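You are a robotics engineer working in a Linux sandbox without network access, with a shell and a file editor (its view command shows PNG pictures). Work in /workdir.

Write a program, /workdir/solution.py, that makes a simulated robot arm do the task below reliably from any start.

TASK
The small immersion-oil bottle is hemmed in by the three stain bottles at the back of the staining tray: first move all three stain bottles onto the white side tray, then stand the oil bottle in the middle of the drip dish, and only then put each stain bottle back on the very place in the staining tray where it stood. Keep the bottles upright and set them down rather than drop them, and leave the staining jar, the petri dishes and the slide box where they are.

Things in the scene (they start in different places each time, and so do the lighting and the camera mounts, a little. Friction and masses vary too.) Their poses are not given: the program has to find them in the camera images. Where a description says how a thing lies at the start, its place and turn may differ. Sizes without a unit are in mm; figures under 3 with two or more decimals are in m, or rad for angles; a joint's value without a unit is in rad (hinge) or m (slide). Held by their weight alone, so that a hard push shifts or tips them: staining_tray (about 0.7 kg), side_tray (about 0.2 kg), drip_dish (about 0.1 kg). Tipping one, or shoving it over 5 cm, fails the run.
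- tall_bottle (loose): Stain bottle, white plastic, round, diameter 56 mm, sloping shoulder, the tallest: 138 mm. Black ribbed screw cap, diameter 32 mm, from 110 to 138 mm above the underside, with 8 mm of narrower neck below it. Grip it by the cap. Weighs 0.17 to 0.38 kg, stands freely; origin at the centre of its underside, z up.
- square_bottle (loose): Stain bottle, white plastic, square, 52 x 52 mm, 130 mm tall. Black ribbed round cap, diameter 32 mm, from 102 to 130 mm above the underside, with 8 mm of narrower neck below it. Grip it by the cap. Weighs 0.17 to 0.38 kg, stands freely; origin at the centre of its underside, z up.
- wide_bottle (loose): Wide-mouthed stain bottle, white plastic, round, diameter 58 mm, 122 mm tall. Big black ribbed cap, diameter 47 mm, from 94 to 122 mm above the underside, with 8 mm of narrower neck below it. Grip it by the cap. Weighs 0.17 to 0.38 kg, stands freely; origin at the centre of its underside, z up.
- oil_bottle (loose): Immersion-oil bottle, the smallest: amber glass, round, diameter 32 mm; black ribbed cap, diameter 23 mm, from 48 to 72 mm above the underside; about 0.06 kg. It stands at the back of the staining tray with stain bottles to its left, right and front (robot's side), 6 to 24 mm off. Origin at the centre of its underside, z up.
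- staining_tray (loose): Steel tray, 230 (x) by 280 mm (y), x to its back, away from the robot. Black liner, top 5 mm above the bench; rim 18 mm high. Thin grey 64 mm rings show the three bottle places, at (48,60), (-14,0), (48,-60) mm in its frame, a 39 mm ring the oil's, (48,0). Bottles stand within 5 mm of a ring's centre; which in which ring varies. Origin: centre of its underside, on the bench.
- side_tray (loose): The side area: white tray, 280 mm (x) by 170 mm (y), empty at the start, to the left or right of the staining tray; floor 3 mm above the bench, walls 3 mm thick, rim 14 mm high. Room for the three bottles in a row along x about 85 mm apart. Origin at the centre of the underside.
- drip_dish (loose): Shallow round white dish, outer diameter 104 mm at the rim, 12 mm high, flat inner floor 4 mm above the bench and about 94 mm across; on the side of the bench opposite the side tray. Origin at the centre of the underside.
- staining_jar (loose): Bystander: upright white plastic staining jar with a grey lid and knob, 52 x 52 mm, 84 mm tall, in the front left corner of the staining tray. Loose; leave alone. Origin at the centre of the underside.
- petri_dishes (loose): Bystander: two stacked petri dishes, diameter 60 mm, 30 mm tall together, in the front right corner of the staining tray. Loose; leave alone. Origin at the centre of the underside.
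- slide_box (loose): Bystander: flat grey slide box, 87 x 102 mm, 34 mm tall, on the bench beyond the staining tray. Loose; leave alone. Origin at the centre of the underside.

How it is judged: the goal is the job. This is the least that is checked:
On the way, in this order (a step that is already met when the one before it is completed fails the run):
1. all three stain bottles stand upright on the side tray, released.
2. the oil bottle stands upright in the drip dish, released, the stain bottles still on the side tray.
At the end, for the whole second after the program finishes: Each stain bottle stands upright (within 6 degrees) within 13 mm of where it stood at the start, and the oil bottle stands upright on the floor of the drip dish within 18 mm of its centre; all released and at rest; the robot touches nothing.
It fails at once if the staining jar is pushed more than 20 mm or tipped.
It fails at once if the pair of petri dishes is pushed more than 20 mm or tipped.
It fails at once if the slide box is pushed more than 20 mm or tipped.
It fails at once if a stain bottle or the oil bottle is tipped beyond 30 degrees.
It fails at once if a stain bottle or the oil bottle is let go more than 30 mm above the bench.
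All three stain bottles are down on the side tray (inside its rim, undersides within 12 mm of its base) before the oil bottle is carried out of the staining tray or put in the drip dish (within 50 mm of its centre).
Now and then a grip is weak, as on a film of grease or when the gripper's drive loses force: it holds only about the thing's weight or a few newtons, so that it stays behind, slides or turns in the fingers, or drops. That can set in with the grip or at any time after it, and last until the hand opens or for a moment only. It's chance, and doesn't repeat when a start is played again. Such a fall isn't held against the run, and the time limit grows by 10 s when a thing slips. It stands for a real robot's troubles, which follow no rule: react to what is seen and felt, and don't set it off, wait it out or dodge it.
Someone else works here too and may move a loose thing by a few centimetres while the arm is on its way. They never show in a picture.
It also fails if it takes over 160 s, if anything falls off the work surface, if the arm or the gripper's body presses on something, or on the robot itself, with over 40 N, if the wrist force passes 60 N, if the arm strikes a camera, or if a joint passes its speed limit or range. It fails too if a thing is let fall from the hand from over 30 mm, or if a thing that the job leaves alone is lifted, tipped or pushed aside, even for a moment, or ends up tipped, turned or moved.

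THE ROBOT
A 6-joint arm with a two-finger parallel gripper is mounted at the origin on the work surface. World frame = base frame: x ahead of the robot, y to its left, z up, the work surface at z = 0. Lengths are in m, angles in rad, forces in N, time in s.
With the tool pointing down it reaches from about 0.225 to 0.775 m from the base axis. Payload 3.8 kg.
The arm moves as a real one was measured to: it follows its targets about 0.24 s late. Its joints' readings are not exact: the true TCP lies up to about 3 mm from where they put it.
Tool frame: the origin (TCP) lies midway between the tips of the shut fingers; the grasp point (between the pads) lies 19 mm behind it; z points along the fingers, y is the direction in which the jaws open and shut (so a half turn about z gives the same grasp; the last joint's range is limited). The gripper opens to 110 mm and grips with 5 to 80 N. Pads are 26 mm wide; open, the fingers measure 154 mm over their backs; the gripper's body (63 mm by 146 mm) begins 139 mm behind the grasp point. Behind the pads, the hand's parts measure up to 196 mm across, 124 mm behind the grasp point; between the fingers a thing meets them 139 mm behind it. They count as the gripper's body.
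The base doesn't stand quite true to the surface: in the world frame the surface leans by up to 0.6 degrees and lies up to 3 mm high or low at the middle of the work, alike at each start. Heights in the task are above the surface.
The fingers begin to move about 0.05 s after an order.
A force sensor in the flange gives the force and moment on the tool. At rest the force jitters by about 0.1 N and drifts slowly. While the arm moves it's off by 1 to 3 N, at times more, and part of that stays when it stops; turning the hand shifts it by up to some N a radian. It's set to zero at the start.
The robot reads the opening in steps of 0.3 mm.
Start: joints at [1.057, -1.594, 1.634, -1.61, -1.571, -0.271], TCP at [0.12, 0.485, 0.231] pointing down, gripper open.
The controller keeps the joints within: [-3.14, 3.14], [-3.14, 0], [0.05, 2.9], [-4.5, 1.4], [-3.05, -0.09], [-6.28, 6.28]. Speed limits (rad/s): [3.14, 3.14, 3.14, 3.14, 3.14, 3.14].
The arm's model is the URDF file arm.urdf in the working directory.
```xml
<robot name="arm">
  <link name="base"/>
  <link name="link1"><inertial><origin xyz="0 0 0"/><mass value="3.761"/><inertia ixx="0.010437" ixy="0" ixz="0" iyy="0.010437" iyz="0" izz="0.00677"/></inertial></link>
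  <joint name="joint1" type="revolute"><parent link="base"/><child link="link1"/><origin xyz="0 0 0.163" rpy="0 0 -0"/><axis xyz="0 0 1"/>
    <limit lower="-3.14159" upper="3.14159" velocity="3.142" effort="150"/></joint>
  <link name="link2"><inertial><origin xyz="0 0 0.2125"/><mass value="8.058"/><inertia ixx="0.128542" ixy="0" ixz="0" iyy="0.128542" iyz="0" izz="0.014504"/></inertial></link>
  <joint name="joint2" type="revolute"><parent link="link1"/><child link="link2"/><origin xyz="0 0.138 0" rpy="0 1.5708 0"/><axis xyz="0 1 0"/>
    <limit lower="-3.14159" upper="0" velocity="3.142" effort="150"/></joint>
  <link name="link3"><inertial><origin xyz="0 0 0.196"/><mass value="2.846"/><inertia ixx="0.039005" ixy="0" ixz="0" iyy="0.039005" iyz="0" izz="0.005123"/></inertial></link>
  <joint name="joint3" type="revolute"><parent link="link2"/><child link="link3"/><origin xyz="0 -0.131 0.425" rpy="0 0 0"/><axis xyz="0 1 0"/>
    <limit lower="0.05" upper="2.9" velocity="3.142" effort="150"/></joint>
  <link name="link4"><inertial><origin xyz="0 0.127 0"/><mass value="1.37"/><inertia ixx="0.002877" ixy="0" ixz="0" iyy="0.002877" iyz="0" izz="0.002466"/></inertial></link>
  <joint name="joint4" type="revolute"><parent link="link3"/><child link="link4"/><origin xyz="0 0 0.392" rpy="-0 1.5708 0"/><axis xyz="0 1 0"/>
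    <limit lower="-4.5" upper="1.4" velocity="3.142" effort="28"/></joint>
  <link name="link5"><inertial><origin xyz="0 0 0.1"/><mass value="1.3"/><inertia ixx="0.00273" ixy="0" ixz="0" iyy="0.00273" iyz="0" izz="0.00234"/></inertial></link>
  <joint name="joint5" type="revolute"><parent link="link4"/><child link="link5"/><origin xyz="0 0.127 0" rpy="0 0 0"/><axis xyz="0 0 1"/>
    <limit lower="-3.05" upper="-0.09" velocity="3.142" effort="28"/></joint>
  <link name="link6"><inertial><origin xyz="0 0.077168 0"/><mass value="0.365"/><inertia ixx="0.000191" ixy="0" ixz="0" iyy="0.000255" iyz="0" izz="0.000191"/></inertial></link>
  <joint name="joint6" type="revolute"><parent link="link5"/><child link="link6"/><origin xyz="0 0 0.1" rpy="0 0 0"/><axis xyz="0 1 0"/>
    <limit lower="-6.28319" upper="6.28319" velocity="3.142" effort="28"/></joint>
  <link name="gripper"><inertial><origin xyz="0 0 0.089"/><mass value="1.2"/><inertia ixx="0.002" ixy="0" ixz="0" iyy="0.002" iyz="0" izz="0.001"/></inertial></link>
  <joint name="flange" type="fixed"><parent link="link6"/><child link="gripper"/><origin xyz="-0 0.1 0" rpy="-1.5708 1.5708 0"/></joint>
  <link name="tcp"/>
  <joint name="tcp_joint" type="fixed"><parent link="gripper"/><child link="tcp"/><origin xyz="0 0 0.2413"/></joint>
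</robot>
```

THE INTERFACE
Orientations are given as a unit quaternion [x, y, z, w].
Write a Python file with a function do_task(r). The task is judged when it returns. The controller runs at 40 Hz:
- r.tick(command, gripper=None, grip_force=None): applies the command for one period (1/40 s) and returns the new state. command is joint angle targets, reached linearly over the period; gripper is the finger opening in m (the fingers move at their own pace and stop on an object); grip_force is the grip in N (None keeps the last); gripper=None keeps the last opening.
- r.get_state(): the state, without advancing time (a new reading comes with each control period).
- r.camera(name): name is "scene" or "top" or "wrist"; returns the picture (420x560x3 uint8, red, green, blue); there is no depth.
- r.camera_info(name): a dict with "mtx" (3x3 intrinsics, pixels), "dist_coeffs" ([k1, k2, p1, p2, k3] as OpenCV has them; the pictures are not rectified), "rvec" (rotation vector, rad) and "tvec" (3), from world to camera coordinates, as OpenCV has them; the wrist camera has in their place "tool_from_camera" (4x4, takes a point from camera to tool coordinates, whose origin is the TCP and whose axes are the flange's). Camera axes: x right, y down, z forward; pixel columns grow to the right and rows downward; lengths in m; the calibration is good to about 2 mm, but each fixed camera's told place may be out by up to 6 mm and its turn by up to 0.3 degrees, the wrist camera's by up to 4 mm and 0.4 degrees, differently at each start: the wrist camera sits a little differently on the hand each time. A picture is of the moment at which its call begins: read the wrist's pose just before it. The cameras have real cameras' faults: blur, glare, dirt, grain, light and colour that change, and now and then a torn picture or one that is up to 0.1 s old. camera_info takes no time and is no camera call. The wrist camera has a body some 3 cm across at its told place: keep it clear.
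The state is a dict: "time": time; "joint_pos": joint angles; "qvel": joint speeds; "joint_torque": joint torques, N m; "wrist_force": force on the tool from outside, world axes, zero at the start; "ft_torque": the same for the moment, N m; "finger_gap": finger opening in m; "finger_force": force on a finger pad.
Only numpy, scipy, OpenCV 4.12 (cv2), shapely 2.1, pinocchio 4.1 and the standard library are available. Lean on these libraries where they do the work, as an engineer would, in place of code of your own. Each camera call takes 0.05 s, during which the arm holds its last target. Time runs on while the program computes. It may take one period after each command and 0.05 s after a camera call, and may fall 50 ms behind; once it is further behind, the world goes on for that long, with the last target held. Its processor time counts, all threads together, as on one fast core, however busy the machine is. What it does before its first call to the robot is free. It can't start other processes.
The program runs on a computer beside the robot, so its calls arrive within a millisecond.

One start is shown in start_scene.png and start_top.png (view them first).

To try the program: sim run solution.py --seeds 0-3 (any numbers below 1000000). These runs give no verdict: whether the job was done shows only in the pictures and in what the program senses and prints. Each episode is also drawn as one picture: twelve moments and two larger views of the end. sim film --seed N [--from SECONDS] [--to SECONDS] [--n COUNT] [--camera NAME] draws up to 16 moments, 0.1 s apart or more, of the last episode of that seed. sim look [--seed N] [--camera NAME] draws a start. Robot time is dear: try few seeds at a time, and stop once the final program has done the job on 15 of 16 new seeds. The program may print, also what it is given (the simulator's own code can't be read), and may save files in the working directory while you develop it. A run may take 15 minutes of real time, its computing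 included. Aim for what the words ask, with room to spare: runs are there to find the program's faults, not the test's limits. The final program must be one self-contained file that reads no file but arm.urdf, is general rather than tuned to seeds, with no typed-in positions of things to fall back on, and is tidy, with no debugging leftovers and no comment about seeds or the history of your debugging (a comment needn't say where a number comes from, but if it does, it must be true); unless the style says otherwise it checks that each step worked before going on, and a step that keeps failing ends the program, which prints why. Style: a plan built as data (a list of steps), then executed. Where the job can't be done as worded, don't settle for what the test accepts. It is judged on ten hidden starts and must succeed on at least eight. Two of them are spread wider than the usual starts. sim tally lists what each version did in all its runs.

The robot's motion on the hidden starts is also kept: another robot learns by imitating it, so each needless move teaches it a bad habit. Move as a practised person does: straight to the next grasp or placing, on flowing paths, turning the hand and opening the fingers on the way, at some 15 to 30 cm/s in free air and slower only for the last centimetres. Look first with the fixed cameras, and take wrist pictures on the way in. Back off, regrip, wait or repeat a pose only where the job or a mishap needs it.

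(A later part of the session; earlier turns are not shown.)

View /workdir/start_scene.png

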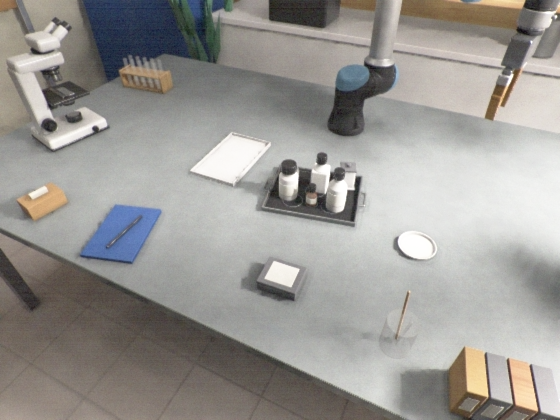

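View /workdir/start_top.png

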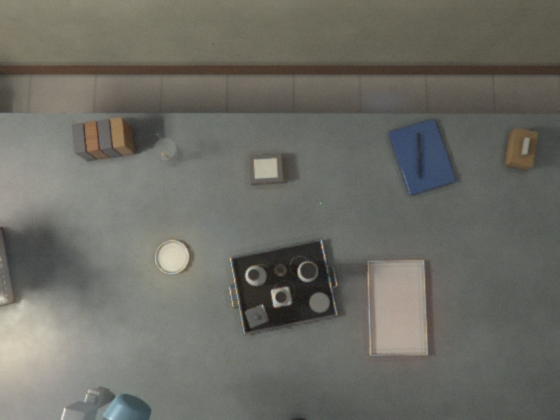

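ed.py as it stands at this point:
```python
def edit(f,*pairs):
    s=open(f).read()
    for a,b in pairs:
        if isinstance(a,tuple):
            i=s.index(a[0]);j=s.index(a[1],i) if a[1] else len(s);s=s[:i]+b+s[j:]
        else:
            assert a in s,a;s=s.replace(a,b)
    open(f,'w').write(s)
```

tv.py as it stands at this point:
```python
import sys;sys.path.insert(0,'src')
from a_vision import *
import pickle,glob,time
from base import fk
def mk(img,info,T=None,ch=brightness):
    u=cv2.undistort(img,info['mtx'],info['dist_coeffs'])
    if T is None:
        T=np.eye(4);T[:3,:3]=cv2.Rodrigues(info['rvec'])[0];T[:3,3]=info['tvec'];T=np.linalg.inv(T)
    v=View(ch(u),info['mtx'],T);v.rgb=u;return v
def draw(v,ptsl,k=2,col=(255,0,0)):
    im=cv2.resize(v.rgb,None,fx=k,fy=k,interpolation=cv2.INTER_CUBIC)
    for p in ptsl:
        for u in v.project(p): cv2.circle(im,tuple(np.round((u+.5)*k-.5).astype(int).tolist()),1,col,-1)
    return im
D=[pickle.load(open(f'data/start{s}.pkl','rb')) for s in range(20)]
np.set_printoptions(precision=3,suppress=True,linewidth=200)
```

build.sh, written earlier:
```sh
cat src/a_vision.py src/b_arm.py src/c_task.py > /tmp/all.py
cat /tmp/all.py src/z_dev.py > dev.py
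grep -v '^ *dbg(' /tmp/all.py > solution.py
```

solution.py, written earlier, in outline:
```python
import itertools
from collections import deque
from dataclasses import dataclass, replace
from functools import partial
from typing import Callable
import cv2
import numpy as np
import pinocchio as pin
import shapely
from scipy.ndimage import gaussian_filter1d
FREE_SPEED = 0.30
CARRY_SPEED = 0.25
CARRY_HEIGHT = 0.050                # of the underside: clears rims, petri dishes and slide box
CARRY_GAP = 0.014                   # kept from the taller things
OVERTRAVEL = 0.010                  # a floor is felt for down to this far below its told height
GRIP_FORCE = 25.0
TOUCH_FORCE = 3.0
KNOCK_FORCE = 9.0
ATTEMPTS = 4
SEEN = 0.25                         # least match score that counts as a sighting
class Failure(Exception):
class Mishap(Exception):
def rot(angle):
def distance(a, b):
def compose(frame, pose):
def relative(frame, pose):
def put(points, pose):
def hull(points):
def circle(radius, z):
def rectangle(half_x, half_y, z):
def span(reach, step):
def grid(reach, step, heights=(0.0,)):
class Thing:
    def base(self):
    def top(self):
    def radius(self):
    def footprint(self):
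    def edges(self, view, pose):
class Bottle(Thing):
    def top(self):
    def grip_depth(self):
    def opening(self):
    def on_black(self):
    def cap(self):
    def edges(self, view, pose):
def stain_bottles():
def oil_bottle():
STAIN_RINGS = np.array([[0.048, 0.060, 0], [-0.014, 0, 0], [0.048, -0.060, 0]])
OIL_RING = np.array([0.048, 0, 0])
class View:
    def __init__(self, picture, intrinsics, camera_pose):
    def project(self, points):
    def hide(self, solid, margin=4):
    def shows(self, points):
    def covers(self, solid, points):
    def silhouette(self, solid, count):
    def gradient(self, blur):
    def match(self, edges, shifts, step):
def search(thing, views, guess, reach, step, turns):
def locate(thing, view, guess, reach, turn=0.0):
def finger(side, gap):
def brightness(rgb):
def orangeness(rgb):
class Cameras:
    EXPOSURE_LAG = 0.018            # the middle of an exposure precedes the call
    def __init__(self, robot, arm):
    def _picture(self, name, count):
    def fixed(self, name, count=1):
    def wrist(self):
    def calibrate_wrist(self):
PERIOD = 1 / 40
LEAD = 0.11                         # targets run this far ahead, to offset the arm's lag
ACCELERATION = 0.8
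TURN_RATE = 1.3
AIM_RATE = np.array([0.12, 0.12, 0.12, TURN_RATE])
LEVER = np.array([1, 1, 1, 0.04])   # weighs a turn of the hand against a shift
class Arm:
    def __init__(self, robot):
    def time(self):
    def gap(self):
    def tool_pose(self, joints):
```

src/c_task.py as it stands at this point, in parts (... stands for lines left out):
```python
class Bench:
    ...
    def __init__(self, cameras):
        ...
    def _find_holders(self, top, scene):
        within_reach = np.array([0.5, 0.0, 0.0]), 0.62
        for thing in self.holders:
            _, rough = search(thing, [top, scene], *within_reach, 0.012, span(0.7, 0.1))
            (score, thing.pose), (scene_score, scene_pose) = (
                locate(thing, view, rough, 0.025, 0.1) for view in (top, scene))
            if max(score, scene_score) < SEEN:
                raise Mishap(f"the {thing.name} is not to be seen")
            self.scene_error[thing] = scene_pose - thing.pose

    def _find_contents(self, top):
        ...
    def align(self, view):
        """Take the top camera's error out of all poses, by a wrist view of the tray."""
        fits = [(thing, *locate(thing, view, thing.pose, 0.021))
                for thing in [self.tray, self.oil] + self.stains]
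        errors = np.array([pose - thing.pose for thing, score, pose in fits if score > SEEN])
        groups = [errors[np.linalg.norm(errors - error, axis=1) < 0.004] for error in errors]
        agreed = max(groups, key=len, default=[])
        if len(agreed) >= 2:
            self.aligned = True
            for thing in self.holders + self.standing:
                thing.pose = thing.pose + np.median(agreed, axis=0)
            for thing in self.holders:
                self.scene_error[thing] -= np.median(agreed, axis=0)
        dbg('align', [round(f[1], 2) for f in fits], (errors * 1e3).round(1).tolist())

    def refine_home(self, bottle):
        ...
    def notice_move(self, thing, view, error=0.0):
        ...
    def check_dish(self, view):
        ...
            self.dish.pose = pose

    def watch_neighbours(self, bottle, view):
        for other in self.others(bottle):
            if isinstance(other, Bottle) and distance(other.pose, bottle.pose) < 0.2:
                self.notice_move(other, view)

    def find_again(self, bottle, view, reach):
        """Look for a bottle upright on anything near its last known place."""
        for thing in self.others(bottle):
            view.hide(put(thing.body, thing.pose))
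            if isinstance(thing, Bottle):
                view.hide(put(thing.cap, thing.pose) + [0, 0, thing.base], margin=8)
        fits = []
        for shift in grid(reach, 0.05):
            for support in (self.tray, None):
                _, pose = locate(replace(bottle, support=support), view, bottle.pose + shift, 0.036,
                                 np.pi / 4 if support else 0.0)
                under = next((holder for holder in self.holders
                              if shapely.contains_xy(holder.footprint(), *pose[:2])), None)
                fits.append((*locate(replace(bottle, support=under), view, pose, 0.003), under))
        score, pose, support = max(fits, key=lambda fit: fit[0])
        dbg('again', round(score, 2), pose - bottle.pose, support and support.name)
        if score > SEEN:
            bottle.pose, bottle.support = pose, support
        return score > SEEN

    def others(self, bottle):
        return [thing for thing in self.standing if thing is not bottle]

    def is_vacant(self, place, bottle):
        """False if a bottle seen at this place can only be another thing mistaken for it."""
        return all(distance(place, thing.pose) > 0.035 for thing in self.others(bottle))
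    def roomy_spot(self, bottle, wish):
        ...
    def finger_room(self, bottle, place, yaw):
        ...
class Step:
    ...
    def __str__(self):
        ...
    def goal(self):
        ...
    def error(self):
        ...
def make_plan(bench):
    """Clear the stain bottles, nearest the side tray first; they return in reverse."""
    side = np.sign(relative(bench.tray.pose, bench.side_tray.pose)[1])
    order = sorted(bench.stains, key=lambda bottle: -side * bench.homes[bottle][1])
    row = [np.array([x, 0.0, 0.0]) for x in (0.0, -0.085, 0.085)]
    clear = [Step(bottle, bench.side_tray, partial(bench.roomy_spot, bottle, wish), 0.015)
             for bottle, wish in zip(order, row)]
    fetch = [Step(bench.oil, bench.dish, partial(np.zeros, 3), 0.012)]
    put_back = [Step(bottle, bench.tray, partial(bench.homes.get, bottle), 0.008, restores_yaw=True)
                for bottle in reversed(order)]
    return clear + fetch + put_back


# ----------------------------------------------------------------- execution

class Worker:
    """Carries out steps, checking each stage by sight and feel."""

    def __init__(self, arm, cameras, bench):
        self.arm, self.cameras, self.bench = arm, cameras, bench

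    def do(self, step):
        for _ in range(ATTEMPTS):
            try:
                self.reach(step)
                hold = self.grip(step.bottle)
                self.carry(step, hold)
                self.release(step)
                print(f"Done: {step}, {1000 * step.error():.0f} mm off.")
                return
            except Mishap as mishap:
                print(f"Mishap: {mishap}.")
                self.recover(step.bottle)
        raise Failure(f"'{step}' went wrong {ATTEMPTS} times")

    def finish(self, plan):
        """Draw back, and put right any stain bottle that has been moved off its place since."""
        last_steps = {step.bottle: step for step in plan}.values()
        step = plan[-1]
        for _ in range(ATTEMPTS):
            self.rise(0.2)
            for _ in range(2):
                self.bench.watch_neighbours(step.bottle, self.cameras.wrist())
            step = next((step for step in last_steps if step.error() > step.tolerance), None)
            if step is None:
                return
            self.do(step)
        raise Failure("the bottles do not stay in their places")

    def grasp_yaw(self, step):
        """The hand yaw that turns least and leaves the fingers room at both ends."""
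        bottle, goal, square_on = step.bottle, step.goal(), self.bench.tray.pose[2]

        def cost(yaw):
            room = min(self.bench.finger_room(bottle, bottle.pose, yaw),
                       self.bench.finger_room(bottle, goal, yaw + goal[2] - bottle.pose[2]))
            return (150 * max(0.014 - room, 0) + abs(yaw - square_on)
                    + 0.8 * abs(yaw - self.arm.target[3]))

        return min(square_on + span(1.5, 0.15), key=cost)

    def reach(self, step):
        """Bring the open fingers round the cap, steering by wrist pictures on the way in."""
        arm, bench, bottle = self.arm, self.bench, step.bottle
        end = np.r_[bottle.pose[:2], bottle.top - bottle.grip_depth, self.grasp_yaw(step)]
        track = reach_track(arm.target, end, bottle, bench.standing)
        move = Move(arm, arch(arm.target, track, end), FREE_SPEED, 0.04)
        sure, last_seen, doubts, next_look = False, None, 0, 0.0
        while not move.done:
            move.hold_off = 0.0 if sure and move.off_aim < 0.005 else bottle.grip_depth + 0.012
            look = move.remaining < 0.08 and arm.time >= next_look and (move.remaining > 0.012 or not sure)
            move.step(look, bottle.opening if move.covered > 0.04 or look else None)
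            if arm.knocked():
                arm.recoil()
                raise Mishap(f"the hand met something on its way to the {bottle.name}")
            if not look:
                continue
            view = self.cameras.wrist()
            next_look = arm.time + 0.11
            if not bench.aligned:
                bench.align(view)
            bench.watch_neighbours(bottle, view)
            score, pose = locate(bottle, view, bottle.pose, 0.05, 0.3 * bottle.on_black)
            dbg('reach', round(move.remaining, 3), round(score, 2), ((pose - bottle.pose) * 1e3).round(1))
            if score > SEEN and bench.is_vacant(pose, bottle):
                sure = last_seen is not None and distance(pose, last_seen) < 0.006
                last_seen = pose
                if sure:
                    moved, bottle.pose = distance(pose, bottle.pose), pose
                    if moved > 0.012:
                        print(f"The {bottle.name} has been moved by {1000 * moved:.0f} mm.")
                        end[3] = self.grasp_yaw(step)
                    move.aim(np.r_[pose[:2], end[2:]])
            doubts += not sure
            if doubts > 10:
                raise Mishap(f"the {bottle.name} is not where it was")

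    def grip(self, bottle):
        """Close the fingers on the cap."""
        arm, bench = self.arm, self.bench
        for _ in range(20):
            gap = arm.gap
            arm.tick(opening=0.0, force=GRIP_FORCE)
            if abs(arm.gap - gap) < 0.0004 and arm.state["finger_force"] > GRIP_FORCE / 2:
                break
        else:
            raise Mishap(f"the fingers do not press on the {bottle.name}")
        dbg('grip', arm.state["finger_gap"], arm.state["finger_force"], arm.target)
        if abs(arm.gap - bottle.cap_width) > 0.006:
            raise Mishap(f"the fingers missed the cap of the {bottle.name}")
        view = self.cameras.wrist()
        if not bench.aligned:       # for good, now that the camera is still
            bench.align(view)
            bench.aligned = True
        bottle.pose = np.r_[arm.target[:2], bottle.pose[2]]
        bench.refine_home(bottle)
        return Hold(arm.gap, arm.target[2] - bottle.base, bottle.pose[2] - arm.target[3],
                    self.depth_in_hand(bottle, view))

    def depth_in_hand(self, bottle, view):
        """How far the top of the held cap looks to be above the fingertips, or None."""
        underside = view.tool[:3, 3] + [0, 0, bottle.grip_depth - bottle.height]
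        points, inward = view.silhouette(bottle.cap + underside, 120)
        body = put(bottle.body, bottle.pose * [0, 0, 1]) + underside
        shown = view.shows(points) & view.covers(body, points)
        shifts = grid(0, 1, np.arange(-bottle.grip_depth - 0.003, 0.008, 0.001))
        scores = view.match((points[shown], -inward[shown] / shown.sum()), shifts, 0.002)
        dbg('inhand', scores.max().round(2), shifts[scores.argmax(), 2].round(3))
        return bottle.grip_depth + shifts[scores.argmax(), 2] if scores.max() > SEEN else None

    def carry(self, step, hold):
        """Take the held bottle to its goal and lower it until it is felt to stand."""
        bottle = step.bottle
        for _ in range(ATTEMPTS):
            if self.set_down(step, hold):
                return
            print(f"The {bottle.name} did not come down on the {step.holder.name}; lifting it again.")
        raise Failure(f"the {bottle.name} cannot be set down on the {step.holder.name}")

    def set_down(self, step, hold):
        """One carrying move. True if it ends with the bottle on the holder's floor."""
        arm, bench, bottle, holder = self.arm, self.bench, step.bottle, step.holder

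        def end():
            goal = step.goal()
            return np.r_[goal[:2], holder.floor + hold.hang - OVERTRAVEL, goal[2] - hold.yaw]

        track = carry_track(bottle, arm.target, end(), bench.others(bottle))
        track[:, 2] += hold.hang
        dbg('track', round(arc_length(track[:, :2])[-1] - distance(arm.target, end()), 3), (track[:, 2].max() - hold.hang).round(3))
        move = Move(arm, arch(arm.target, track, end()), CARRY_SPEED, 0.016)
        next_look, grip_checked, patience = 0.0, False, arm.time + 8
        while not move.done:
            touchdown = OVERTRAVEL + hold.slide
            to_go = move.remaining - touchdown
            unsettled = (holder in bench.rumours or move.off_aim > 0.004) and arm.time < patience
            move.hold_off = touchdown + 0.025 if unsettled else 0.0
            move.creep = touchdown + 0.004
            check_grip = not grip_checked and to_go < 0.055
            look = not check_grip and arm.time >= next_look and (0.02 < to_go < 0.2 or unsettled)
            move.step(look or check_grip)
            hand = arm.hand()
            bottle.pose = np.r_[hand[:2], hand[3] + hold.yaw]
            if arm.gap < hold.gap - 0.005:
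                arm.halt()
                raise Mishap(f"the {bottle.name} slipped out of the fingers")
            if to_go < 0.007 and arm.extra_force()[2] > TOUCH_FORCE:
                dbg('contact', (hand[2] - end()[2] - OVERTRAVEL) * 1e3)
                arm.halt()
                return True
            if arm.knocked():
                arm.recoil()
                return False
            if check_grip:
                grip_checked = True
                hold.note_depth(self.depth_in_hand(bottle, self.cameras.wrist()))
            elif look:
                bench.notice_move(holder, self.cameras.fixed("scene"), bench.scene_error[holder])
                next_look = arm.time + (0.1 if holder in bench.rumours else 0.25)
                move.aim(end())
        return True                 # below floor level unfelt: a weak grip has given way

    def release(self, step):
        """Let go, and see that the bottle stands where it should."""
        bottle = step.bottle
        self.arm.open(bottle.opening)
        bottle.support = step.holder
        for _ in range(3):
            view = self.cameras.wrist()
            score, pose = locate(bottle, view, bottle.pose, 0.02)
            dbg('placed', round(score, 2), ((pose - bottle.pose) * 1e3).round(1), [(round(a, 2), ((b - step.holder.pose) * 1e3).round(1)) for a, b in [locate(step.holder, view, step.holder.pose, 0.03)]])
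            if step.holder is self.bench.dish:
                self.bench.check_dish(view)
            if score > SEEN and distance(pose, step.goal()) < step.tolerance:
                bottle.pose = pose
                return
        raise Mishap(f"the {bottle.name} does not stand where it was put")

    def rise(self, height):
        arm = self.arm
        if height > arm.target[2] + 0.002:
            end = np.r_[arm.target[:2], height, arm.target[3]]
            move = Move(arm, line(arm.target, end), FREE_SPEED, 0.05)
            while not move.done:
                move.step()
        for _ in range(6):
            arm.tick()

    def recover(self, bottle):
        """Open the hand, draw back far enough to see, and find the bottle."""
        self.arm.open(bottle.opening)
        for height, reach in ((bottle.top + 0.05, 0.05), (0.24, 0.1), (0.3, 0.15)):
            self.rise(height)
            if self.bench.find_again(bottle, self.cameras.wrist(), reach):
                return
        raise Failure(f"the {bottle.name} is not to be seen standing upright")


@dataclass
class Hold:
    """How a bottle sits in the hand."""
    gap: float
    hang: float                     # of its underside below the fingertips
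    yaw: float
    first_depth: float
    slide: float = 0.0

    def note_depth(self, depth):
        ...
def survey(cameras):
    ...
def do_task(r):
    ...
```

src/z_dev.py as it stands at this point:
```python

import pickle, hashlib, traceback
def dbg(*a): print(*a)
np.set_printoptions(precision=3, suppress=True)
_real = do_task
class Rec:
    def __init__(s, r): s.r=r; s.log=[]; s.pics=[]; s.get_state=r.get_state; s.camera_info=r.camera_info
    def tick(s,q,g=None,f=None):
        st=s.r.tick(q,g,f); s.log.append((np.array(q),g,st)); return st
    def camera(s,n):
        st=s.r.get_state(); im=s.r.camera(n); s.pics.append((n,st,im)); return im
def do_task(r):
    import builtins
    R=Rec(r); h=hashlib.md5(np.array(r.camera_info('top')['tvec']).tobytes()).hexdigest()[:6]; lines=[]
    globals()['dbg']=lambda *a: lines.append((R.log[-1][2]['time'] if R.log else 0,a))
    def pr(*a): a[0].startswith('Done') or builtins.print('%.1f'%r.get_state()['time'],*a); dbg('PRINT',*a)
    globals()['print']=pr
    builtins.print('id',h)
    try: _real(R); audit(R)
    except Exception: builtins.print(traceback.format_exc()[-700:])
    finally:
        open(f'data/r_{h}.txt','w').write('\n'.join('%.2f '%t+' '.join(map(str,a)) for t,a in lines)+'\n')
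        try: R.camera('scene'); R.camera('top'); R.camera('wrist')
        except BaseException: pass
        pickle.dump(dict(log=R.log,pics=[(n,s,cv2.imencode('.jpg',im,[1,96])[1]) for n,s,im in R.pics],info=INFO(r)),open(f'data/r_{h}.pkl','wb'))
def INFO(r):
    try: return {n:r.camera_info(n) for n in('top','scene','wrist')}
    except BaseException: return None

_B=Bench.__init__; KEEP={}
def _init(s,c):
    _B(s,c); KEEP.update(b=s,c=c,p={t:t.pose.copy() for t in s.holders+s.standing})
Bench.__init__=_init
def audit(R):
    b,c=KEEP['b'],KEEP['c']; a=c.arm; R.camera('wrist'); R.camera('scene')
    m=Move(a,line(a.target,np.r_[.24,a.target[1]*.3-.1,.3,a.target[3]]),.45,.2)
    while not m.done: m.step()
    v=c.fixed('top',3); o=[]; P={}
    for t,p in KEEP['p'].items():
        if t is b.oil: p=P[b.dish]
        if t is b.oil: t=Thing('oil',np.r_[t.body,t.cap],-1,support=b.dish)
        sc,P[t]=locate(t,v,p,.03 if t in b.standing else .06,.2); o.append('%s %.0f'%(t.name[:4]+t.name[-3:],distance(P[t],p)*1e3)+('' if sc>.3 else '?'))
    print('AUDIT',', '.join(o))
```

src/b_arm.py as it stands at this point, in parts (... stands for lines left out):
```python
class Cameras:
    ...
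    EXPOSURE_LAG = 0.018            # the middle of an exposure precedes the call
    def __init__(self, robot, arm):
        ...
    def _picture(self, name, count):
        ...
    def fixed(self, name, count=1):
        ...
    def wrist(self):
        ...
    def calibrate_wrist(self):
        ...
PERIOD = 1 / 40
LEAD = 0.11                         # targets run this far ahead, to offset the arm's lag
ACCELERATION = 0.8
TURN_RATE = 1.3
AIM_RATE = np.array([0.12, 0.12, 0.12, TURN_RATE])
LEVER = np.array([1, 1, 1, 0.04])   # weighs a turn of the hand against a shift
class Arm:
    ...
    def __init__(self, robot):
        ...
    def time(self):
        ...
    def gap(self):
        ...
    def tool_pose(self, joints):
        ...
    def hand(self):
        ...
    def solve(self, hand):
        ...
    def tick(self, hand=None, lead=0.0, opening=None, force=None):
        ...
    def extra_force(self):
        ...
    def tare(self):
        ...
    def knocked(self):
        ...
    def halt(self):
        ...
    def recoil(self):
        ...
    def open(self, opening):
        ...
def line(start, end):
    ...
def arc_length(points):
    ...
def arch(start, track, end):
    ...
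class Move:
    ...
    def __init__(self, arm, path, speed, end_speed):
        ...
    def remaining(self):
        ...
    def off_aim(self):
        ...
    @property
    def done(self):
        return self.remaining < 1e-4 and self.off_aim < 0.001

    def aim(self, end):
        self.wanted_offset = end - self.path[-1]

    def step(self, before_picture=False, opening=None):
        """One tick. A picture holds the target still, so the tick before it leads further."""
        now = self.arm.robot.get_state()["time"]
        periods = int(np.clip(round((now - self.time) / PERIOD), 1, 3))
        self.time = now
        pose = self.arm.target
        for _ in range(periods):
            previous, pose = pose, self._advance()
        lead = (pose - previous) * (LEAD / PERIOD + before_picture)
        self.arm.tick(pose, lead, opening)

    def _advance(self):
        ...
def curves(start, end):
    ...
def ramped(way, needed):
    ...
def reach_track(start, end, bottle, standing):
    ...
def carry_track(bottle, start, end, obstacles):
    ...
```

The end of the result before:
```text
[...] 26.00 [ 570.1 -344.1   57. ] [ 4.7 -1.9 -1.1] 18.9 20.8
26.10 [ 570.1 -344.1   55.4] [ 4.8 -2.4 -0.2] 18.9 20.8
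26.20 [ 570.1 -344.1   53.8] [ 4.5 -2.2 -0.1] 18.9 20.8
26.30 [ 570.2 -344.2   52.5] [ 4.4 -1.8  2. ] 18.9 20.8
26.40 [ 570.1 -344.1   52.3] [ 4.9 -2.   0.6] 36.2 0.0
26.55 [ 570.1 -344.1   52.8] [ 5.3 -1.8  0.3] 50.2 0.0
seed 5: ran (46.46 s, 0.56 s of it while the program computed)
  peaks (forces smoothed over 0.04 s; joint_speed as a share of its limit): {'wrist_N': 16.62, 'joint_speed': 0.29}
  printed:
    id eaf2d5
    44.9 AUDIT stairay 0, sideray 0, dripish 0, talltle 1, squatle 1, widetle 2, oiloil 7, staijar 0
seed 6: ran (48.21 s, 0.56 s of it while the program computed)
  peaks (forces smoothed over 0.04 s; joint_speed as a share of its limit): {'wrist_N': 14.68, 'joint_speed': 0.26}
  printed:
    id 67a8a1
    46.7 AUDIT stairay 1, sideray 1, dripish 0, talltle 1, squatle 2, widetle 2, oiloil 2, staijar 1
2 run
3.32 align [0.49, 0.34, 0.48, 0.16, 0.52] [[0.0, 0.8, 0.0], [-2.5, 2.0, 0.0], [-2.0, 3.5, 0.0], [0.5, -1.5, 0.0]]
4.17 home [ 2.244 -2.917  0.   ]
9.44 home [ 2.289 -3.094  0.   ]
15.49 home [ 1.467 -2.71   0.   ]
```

```bash
cd /workdir; python3 - <<'E'
from ed import edit
edit('src/c_task.py',('''            self.aligned = True
            for thing in self.holders + self''','''            for thing in self.holders + self'''))
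E
sh build.sh; cat > src/y_inj.py <<'E'

# staged trouble: wrong beliefs stand in for moved things; a brief loosening stands in for a drop
_do=Worker.do; N={'n':0,'drop':None,'t':0}
def _do2(s,step):
    N['n']+=1; b=s.bench
    if N['n']==2: step.bottle.pose=step.bottle.pose+[-.022,.015,0]; b.oil.pose=b.oil.pose+[.025,0,0]
    if N['n']==4: b.dish.pose=b.dish.pose+[.025,-.02,0]; N['drop']=(s,step,step.bottle.pose.copy(),.06)
    if N['n']==5: step.bottle.pose=step.bottle.pose+[.01,.03,0]
    if N['n']==7: N['drop']=(s,step,step.bottle.pose.copy(),.012)
    _do(s,step)
Worker.do=_do2
_t=Rec.tick
def _t2(s,q,g=None,f=None):
    if N['drop']:
        w,step,p,d=N['drop']
        if w.arm.state['finger_force']>10 and distance(w.arm.hand(),p)>d: N['t']=5;N['w']=step.bottle.cap_width+.002;N['drop']=None
    if N['t']:
        N['t']-=1; g=N['w'] if N['t'] else 0.
    return _t(s,q,g,f)
Rec.tick=_t2
E
cat dev.py src/y_inj.py > staged.py; sim run staged.py --seeds 13-15
```

```text
seed 13: ran (34.23 s, 0.51 s of it while the program computed)
  peaks (forces smoothed over 0.04 s; joint_speed as a share of its limit): {'wrist_N': 15.32, 'joint_speed': 0.62}; upsets: ['side_tray was moved 32 mm at 2.2 s']
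  printed:
    id 536144
    5.4 The side tray has been moved by 31 mm.
    8.8 The wide bottle has been moved by 24 mm.
    8.9 The oil bottle has been moved by 26 mm.
    22.9 Mishap: the oil bottle slipped out of the fingers.
    24.9 The oil bottle has been moved by 23 mm.
    26.0 Mishap: the fingers do not press on the oil bottle.
    27.7 The oil bottle has been moved by 13 mm.
    29.0 Mishap: the fingers do not press on the oil bottle.
    30.4 Stopped: the arm cannot reach [ 0.854 -0.171  0.122].
    32.8 AUDIT stairay 0, sideray 33, dripish 0, talltle 29, squatle 33, widetle 1, oiloil 51?, staijar 0
seed 14: ran (36.75 s, 0.5 s of it while the program computed)
  peaks (forces smoothed over 0.04 s; joint_speed as a share of its limit): {'wrist_N': 11.47, 'joint_speed': 0.29}
  printed:
    id f81808
    8.9 The wide bottle has been moved by 25 mm.
    9.1 The oil bottle has been moved by 27 mm.
    23.6 Mishap: the oil bottle slipped out of the fingers.
    26.4 Mishap: the oil bottle is not where it was.
    27.9 The oil bottle has been moved by 26 mm.
    29.2 Mishap: the fingers do not press on the oil bottle.
    31.0 The oil bottle has been moved by 41 mm.
    32.4 Mishap: the fingers do not press on the oil bottle.
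    33.5 Stopped: 'oil bottle to the drip dish' went wrong 4 times.
    35.3 AUDIT stairay 0, sideray 0, dripish 0, talltle 29?, squatle 28?, widetle 16, oiloil 51?, staijar 0
seed 15: ran (34.38 s, 0.58 s of it while the program computed)
  peaks (forces smoothed over 0.04 s; joint_speed as a share of its limit): {'wrist_N': 13.87, 'joint_speed': 0.32}
  printed:
    id 3c0776
    8.7 The wide bottle has been moved by 25 mm.
    8.8 The oil bottle has been moved by 25 mm.
    22.5 The drip dish has been moved by 31 mm.
    22.5 Mishap: the oil bottle slipped out of the fingers.
    25.1 Mishap: the fingers do not press on the oil bottle.
    27.4 Mishap: the fingers do not press on the oil bottle.
    28.8 The oil bottle has been moved by 18 mm.
    29.9 Mishap: the fingers do not press on the oil bottle.
    31.0 Stopped: 'oil bottle to the drip dish' went wrong 4 times.
    32.9 AUDIT stairay 0, sideray 0, dripish 0, talltle 20?, squatle 18?, widetle 9, oiloil 63, staijar 0
seed 13 drawn, picture: /workdir/pics/film_46_13.png
seed 14 drawn, picture: /workdir/pics/film_46_14.png
seed 15 drawn, picture: /workdir/pics/film_46_15.png
3 run
```

```bash
cd /workdir; for h in 536144 f81808 3c0776; do awk '$1>22' data/r_$h.txt | grep -E 'again|reach|PRINT' | head -14; echo; done; sim film --seed 14 --from 23.3 --to 25.5 --n 12 --camera wrist; python3 - <<'E'
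import pickle,cv2,numpy as np
R=[]
for h,t in (('536144',23.2),('f81808',23.9),('3c0776',22.8)):
    P=pickle.load(open(f'data/r_{h}.pkl','rb'))['pics']
    w=[im for n,s,im in P if n=='wrist' and s['time']>t];sc=[im for n,s,im in P if n=='scene']
    R.append(np.hstack([cv2.imdecode(i,1) for i in (w[0],w[-2],sc[-1])]))
cv2.imwrite('pics/a.png',np.vstack(R)[...,::-1])
E
```

View /workdir/pics/a.png

```text
22.91 PRINT Mishap: the oil bottle slipped out of the fingers.
23.68 again 0.3 [ 0.026 -0.014  0.   ] None
23.96 reach 0.074 0.22 [15.  17.2  0. ]
24.11 reach 0.056 0.3 [16.2 16.2  0. ]
24.26 reach 0.04 0.22 [18.2 15.   0. ]
24.41 reach 0.034 0.31 [ 4.  -2.8  0. ]
24.56 reach 0.034 0.31 [ 4.5 -3.   0. ]
24.71 reach 0.031 0.27 [14.2 17.5  0. ]
24.86 reach 0.03 0.27 [15.  17.2  0. ]
24.86 PRINT The oil bottle has been moved by 23 mm.
25.01 reach 0.03 0.29 [-0.2 -0.8  0. ]
25.16 reach 0.029 0.33 [1. 1. 0.]
25.31 reach 0.014 0.34 [0.8 1.  0. ]
26.03 PRINT Mishap: the fingers do not press on the oil bottle.

22.07 reach 0.01 0.52 [ 0.  -0.5  0. ]
23.57 PRINT Mishap: the oil bottle slipped out of the fingers.
24.35 again 0.27 [-0.005 -0.084  0.   ] None
24.88 reach 0.074 0.17 [-19.  -35.5   0. ]
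25.02 reach 0.057 0.2 [-28.  -21.7   0. ]
25.18 reach 0.04 0.22 [-33.2 -27.2   0. ]
25.32 reach 0.034 0.19 [-36.5 -30.2   0. ]
25.48 reach 0.034 0.19 [-6.2 24.2  0. ]
25.62 reach 0.034 0.18 [-6.2 24.2  0. ]
25.77 reach 0.034 0.18 [-6.2 24.5  0. ]
25.93 reach 0.034 0.18 [-6.2 24.5  0. ]
26.07 reach 0.034 0.19 [-6.2 24.5  0. ]
26.23 reach 0.034 0.18 [-6.2 24.5  0. ]
26.38 reach 0.034 0.18 [-6.2 24.5  0. ]

22.43 PRINT The drip dish has been moved by 31 mm.
22.53 PRINT Mishap: the oil bottle slipped out of the fingers.
23.31 again 0.3 [ 0.003 -0.066  0.   ] None
23.76 reach 0.074 0.3 [ 4.5 -1.   0. ]
23.91 reach 0.057 0.29 [ 1.  10.8  0. ]
24.06 reach 0.041 0.31 [-0.5  9.   0. ]
24.21 reach 0.033 0.32 [ 1.2 -1.   0. ]
24.36 reach 0.017 0.33 [-0.2  0.8  0. ]
25.11 PRINT Mishap: the fingers do not press on the oil bottle.
26.16 again 0.29 [0.    0.002 0.   ] None
26.23 reach 0.072 0.29 [-0.5  0.   0. ]
26.38 reach 0.058 0.28 [-1.5  0.   0. ]
26.53 reach 0.031 0.3 [0. 0. 0.]
26.68 reach 0.011 0.34 [ 1.5 -0.8  0. ]

picture: /workdir/pics/part_0_14.png
```

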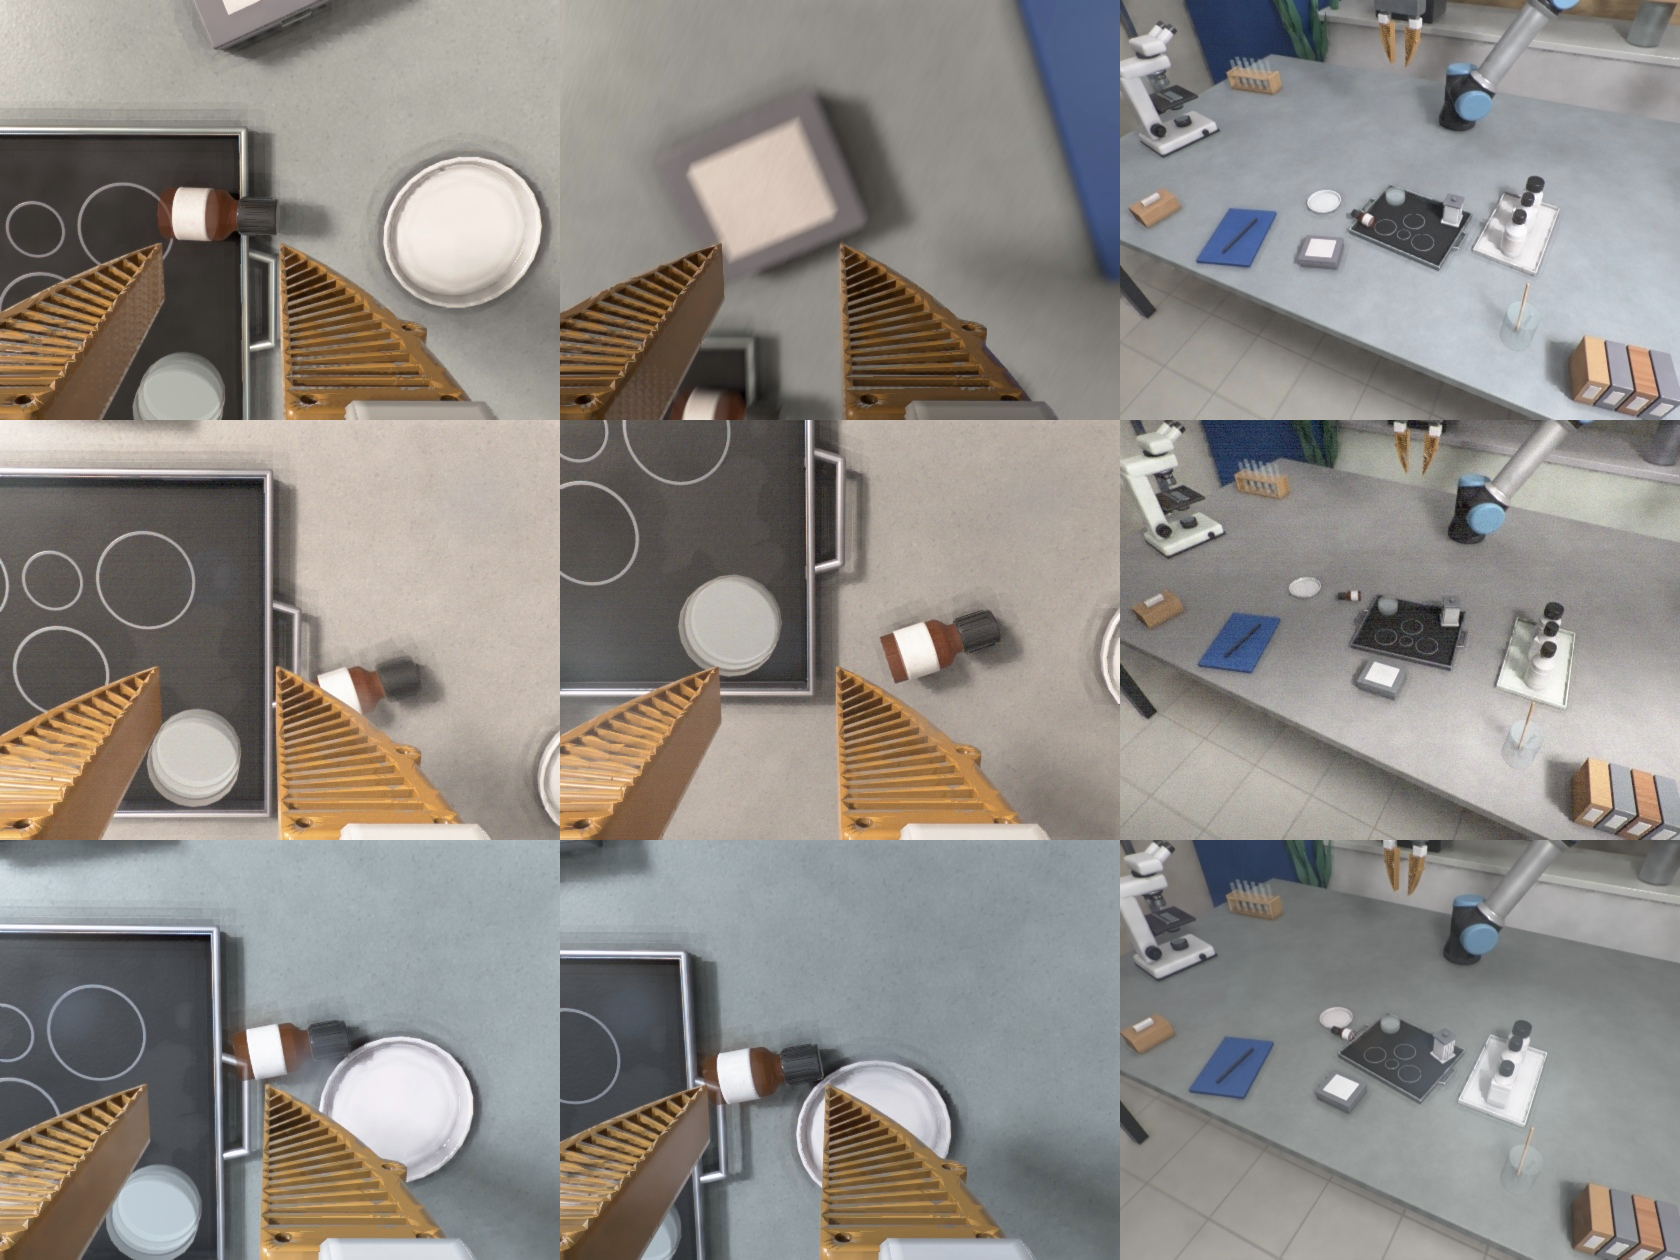

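```bash
cd /workdir; cat > rp.py <<'E'
import pickle,numpy as np,cv2,sys
import solution as S
from solution import *
np.set_printoptions(precision=3,suppress=True,linewidth=200)
class Fake:
    def __init__(s,h):
        s.d=pickle.load(open(f'data/r_{h}.pkl','rb'));s.P=s.d['pics'];s.i=0
    def get_state(s):return s.P[s.i][1]
    def camera_info(s,n):return s.d['info'][n]
    def camera(s,n):
        assert s.P[s.i][0]==n;s.i+=1;return cv2.imdecode(s.P[s.i-1][2],1)
    def seek(s,n,t):s.i=next(i for i,p in enumerate(s.P) if p[0]==n and p[1]['time']>=t-.011)
def load(h):
    r=Fake(h);a=Arm(r);c=Cameras(r,a);c.calibrate_wrist();return r,c,Bench(c)
E
cat > t4.py <<'E'
from rp import *
def cover(b,v,p):
    P,N=b.edges(v,p);k=v.shows(P);P=P[k];N=N[k];N=N/np.linalg.norm(N,axis=1)[:,None]
    u=(v.project(P)[None]+np.arange(-2,3)[:,None,None]*N[None]).astype('f4')
    g=cv2.remap(v.gradient(2.),u,None,cv2.INTER_LINEAR);a=(g*N).sum(-1)
    return ((a>.3)&(a>.9*np.linalg.norm(g,axis=-1))).any(0).sum()/len(k)
for h in '250730 a5132c 46551d 557aa7 eaf2d5 836fa3 964853 e771a7 fb31b2 67a8a1 24880a 536144 f81808 3c0776'.split():
    r,c,b=load(h);L=[l.split() for l in open(f'data/r_{h}.txt')];plan=make_plan(b);o=[]
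    for st,l in zip(plan,[l for l in L if l[1]=='placed']):
        r.seek('wrist',float(l[0]));v=c.wrist();B=st.bottle;B.support=st.holder
        s,p=locate(B,v,np.r_[v.tool[:2,3],B.pose[2]],.02);o.append('%.2f/%.2f'%(s,cover(B,v,p)))
    print(h,*o)
    for l in [l for l in L if l[1]=='again']:
        r.seek('wrist',float(l[0]));v=c.wrist();B=b.oil;B.pose=np.r_[v.tool[:2,3],0];b.standing=[B,b.jar]
        b.find_again(B,v,.1);s,p=locate(B,v,B.pose,.003);print('   false %.2f/%.2f'%(s,cover(B,v,p)))
E
python3 t4.py
```

```text
250730 0.58/0.81 0.63/0.92 0.58/0.90 0.51/0.60 0.50/0.87 0.46/0.74 0.65/0.95
a5132c 0.63/0.83 0.60/0.96 0.54/0.79 0.42/0.67 0.69/0.97 0.51/0.81 0.50/0.88
46551d 0.56/0.81 0.57/0.79 0.59/0.88 0.41/0.69 0.52/0.78 0.55/0.87 0.67/0.97
557aa7 0.56/0.81 0.60/0.90 0.62/0.96 0.49/0.69 0.49/0.80 0.54/0.82 0.67/0.97
eaf2d5 0.61/0.85 0.60/0.92 0.55/0.88 0.49/0.73 0.61/0.97 0.44/0.75 0.52/0.86
836fa3 0.53/0.73 0.55/0.77 0.58/0.94 0.41/0.54 0.47/0.74 0.49/0.83 0.60/0.93
964853 0.64/0.88 0.63/0.92 0.59/0.85 0.46/0.69 0.67/0.97 0.46/0.69 0.53/0.85
e771a7 0.52/0.77 0.59/0.94 0.58/0.83 0.45/0.65 0.53/0.85 0.47/0.76 0.69/0.93
fb31b2 0.58/0.77 0.47/0.65 0.58/0.92 0.44/0.60 0.44/0.82 0.59/0.91 0.52/0.84
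67a8a1 0.66/0.92 0.53/0.83 0.61/0.81 0.36/0.58 0.46/0.84 0.58/0.92 0.40/0.68
24880a 0.55/0.81 0.58/0.85 0.63/0.96 0.49/0.69 0.44/0.71 0.53/0.87 0.67/0.95
536144 0.64/0.94 0.59/0.90 0.64/0.92
   false 0.29/0.38
   false 0.27/0.31
   false 0.31/0.46
f81808 0.65/0.98 0.58/0.94 0.63/0.96
   false 0.46/0.69
   false 0.30/0.29
   false 0.44/0.52
   false 0.42/0.50
3c0776 0.66/0.94 0.57/0.90 0.66/0.96
   false 0.32/0.52
   false 0.29/0.50
   false 0.29/0.33
   false 0.29/0.35
```

```bash
cd /workdir; cat > t5.py <<'E'
from rp import *
def chk(B,v,b):
    g=B.pose+b.scene_error[b.tray]*[1,1,0];s,p=locate(B,v,g,.012)
    u=v.project(np.array([[*p[:2],B.base+f*B.height] for f in(.28,.88)]))[None]
    a=cv2.remap(cv2.blur(v.picture,(3,3)),u,None,cv2.INTER_LINEAR)[0]
    return '%.2f/%.2f/%.0f'%(s,a[0]-a[1],distance(p,g)*1e3)
for h in '250730 a5132c 46551d 557aa7 eaf2d5 836fa3 964853 e771a7 fb31b2 67a8a1 24880a 536144 f81808 3c0776'.split():
    r,c,b=load(h);L=[l.split() for l in open(f'data/r_{h}.txt')];plan=make_plan(b);o=[]
    r.seek('wrist',float([l for l in L if l[1]=='grip'][0][0]));b.align(c.wrist())
    for st,l in zip(plan,[l for l in L if l[1]=='placed']):
        r.seek('wrist',float(l[0]));v=c.wrist();B=st.bottle;B.support=st.holder
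        s,B.pose=locate(B,v,np.r_[v.tool[:2,3],B.pose[2]],.02);r.seek('scene',float(l[0]));v=c.fixed('scene');o.append(chk(B,v,b))
        if st is plan[2]:o.append('['+chk(b.oil,v,b)+']')
    print(h,*o)
    for l in [l for l in L if l[1]=='again']:
        r.seek('wrist',float(l[0]));v=c.wrist();B=b.oil;B.pose=np.r_[v.tool[:2,3],0];b.standing=[B,b.jar]
        b.find_again(B,v,.1);r.seek('scene',float(l[0]));print('   false',chk(B,c.fixed('scene'),b),relative(b.tray.pose,B.pose))
E
python3 t5.py
```

```text
250730 0.64/0.68/2 0.63/0.24/2 0.45/0.58/3 [0.19/0.24/16] 0.62/0.95/4 0.59/1.01/1 0.58/1.03/3 0.54/0.88/2
a5132c 0.60/1.06/6 0.58/1.02/7 0.62/1.06/7 [0.18/0.19/7] 0.62/0.60/2 0.72/0.94/3 0.40/0.45/1 0.68/0.98/2
46551d 0.66/0.90/4 0.64/0.02/4 0.54/0.83/3 [0.13/0.04/13] 0.66/0.84/3 0.60/0.74/4 0.61/1.07/2 0.58/1.00/3
557aa7 0.62/0.68/3 0.58/0.13/4 0.50/0.74/3 [0.31/0.24/10] 0.64/0.93/4 0.64/0.73/5 0.47/0.84/1 0.61/0.75/1
eaf2d5 0.62/1.12/6 0.63/1.02/6 0.66/0.87/5 [0.18/-0.01/7] 0.65/0.88/1 0.70/1.05/3 0.66/1.06/4 0.69/1.05/4
836fa3 0.63/1.04/8 0.36/0.23/19 0.60/1.13/6 [0.24/0.21/6] 0.64/0.82/2 0.64/1.03/3 0.49/0.48/1 0.70/0.93/1
964853 0.60/0.47/4 0.61/0.21/5 0.67/0.47/3 [0.15/0.08/5] 0.65/0.84/3 0.64/0.68/3 0.62/0.51/5 0.56/0.58/4
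e771a7 0.68/1.03/5 0.62/0.93/4 0.63/0.95/2 [0.16/0.22/10] 0.61/0.65/2 0.66/0.85/3 0.45/0.91/3 0.62/0.84/3
fb31b2 0.60/1.07/9 0.27/-0.10/17 0.59/1.14/7 [0.18/0.00/7] 0.59/0.48/7 0.67/0.96/3 0.38/0.58/5 0.61/0.99/1
67a8a1 0.61/0.71/3 0.46/0.82/5 0.62/0.85/3 [0.20/0.02/14] 0.61/0.50/4 0.63/0.73/2 0.49/0.44/4 0.53/0.64/3
24880a 0.67/0.68/5 0.63/0.30/6 0.61/0.85/6 [0.21/0.08/5] 0.66/0.89/2 0.65/0.98/5 0.58/0.84/4 0.63/0.85/4
536144 0.66/0.78/2 0.58/0.04/1 0.59/0.90/2 [0.11/0.02/7]
   false 0.01/-0.02/16 [ 0.16  -0.158  0.109]
   false 0.15/0.29/14 [ 0.173 -0.148  0.109]
   false 0.29/0.31/20 [ 0.261 -0.203  0.109]
f81808 0.66/0.89/6 0.60/-0.22/6 0.63/0.94/5 [0.20/0.15/5]
   false 0.33/0.74/12 [-0.002 -0.218 -0.157]
   false 0.09/-0.04/16 [ 0.096 -0.137 -0.157]
   false -0.01/-0.32/18 [-0.066 -0.238 -0.157]
   false -0.01/-0.33/19 [-0.066 -0.238 -0.157]
3c0776 0.64/0.75/3 0.53/0.00/1 0.62/0.61/4 [0.18/0.07/6]
   false 0.03/-0.43/20 [ 0.057 -0.208  0.2  ]
   false 0.04/-0.50/20 [ 0.051 -0.2    0.2  ]
   false 0.03/-0.10/15 [ 0.056 -0.217  0.2  ]
   false 0.39/0.56/17 [ 0.104 -0.156  0.2  ]
```

```bash
cd /workdir; python3 - <<'E'
from ed import edit
edit('src/c_task.py',
("def find_again(self, bottle, view, reach):","def find_again(self, bottle, view, scene, reach):"),
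(("                fits.append((*locate","    def others("),'''                candidate = replace(bottle, support=under)
                score, candidate.pose = locate(candidate, view, pose, 0.003)
                fits.append((score, candidate))
        for score, candidate in sorted(fits, key=lambda fit: -fit[0]):
            # From above, the cap of a fallen bottle can pass for that of a standing one.
            side_score, _ = locate(candidate, scene, candidate.pose + self.scene_error[self.tray], 0.009)
            dbg('again', round(score, 2), round(side_score, 2), candidate.pose - bottle.pose)
            if score > (0.38 if candidate.on_black else 0.5) or (score > SEEN and side_score > 0.45):
                bottle.pose, bottle.support = candidate.pose, candidate.support
                return True
        return False

'''),
("self.cameras.wrist(), reach):","self.cameras.wrist(), self.cameras.fixed(\"scene\"), reach):"),
("is not to be seen standing upright","is not to be seen upright; it has probably fallen over"),
('''            if to_go < 0.007 and''','''            if arm.state["finger_force"] < 0.9 * GRIP_FORCE and not hold.tightened:
                print(f"The grip on the {bottle.name} has weakened; gripping harder.")
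                hold.tightened = True
            if to_go < 0.007 and'''),
("move.step(look or check_grip)","move.step(look or check_grip, force=2 * GRIP_FORCE if hold.tightened else None)"),
("    slide: float = 0.0\n","    slide: float = 0.0\n    tightened: bool = False\n"),
("hold.gap - 0.005","hold.gap - 0.006"),
('''            self.scene_error[thing] = scene_pose - thing.pose
''','''            if score < SEEN:
                thing.pose = scene_pose
            self.scene_error[thing] = scene_pose - thing.pose
'''))
edit('src/b_arm.py',("before_picture=False, opening=None)","before_picture=False, opening=None, force=None)"),("tick(pose, lead, opening)","tick(pose, lead, opening, force)"))
edit('src/y_inj.py',("copy(),.06)","copy(),.004)"))
E
sh build.sh; cat > t6.py <<'E'
from rp import *
from tv import mk,D
for i,d in enumerate(D):
    V=[mk(np.median(d[n],0).astype('u1'),d[n+'_info']) for n in('top','scene')]
    class C: fixed=lambda s,n,k:V[n=='scene']
    b=Bench(C());o=''
    for t in b.holders:
        g=grid(.62,.012);p=np.array([.5,0,0])
        m=np.max([np.mean([v.match(t.edges(v,p+[0,0,a]),g,.012) for v in V],0) for a in (span(.7,.1) if t.has_yaw else [0])],0)
        far=np.linalg.norm((g+p-t.pose)[:,:2],axis=1)>.035;o+=' %.2f/%.2f'%(m.max(),m[far].max())
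    print(i,o,'jar',relative(b.tray.pose,b.jar.pose),'%.2f'%locate(b.jar,V[0],b.jar.pose,.003)[0],'oil',relative(b.tray.pose,b.oil.pose)[:2])
E
python3 t6.py; cat dev.py src/y_inj.py > staged.py; sim run staged.py --seeds 16-17
```

```text
0  0.45/0.35 0.55/0.34 0.36/0.33 jar [-0.07   0.096 -0.196] 0.73 oil [0.048 0.001]
1  0.44/0.26 0.56/0.41 0.52/0.37 jar [-0.067  0.094  0.079] 0.67 oil [0.049 0.   ]
2  0.40/0.32 0.53/0.31 0.50/0.35 jar [-0.073  0.095  0.118] 0.72 oil [ 0.05  -0.002]
3  0.46/0.30 0.38/0.19 0.41/0.31 jar [-0.069  0.096  0.079] 0.72 oil [0.047 0.   ]
4  0.53/0.34 0.33/0.26 0.52/0.32 jar [-0.073  0.095  0.236] 0.71 oil [ 0.047 -0.   ]
5  0.40/0.32 0.56/0.30 0.64/0.32 jar [-0.074  0.097  0.   ] 0.61 oil [ 0.05  -0.001]
6  0.51/0.32 0.44/0.28 0.36/0.31 jar [-0.07   0.094 -0.039] 0.70 oil [ 0.062 -0.004]
7  0.46/0.36 0.35/0.19 0.52/0.29 jar [-0.071  0.094 -0.275] 0.65 oil [ 0.048 -0.001]
8  0.55/0.38 0.26/0.22 0.55/0.28 jar [-0.07   0.095 -0.196] 0.69 oil [ 0.046 -0.001]
9  0.54/0.32 0.59/0.31 0.55/0.33 jar [-0.074  0.093  0.   ] 0.72 oil [0.049 0.   ]
10  0.46/0.38 0.49/0.31 0.48/0.35 jar [-0.069  0.091  0.196] 0.75 oil [ 0.065 -0.003]
11  0.45/0.37 0.31/0.20 0.53/0.29 jar [-0.069  0.092  0.236] 0.58 oil [0.046 0.   ]
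12  0.39/0.29 0.55/0.36 0.53/0.32 jar [-0.071  0.096  0.157] 0.54 oil [ 0.049 -0.001]
13  0.49/0.33 0.44/0.23 0.59/0.29 jar [-0.075  0.091  0.118] 0.71 oil [ 0.051 -0.003]
14  0.47/0.31 0.41/0.22 0.60/0.32 jar [-0.075  0.096  0.275] 0.63 oil [ 0.047 -0.001]
15  0.47/0.34 0.58/0.33 0.62/0.31 jar [-0.069  0.092 -0.236] 0.63 oil [ 0.049 -0.002]
16  0.34/0.25 0.43/0.25 0.43/0.31 jar [-0.07   0.093  0.079] 0.74 oil [ 0.059 -0.003]
17  0.45/0.32 0.31/0.19 0.45/0.28 jar [-0.068  0.092  0.039] 0.73 oil [ 0.048 -0.   ]
18  0.40/0.30 0.59/0.35 0.56/0.33 jar [-0.069  0.094 -0.079] 0.74 oil [ 0.045 -0.001]
19  0.48/0.35 0.42/0.22 0.59/0.30 jar [-0.068  0.093 -0.196] 0.56 oil [ 0.047 -0.001]
seed 16: ran (29.01 s, 0.91 s of it while the program computed)
  peaks (forces smoothed over 0.04 s; joint_speed as a share of its limit): {'wrist_N': 14.86, 'joint_speed': 0.29}; upsets: ['side_tray was moved 20 mm at 2.3 s']
  printed:
    id d4b287
    5.5 The side tray has been moved by 20 mm.
    9.0 The tall bottle has been moved by 26 mm.
    9.2 The oil bottle has been moved by 26 mm.
    22.4 The grip on the oil bottle has weakened; gripping harder.
    22.6 Mishap: the oil bottle slipped out of the fingers.
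    25.8 Stopped: the oil bottle is not to be seen upright; it has probably fallen over.
    27.6 AUDIT stairay 0, sideray 20, dripish 0, talltle 20?, squatle 17?, widetle 18, oiloil 48?, staijar 1
seed 17: ran (30.63 s, 1.03 s of it while the program computed)
  peaks (forces smoothed over 0.04 s; joint_speed as a share of its limit): {'wrist_N': 13.28, 'joint_speed': 0.29}
  printed:
    id 3565bf
    9.2 The wide bottle has been moved by 26 mm.
    9.3 The oil bottle has been moved by 25 mm.
    23.9 The grip on the oil bottle has weakened; gripping harder.
    24.1 Mishap: the oil bottle slipped out of the fingers.
    27.4 Stopped: the oil bottle is not to be seen upright; it has probably fallen over.
    29.2 AUDIT stairay 0, sideray 0, dripish 0, talltle 19?, squatle 34?, widetle 27, oiloil 56?, staijar 0
seed 16 drawn, picture: /workdir/pics/film_48_16.png
seed 17 drawn, picture: /workdir/pics/film_48_17.png
2 run
```

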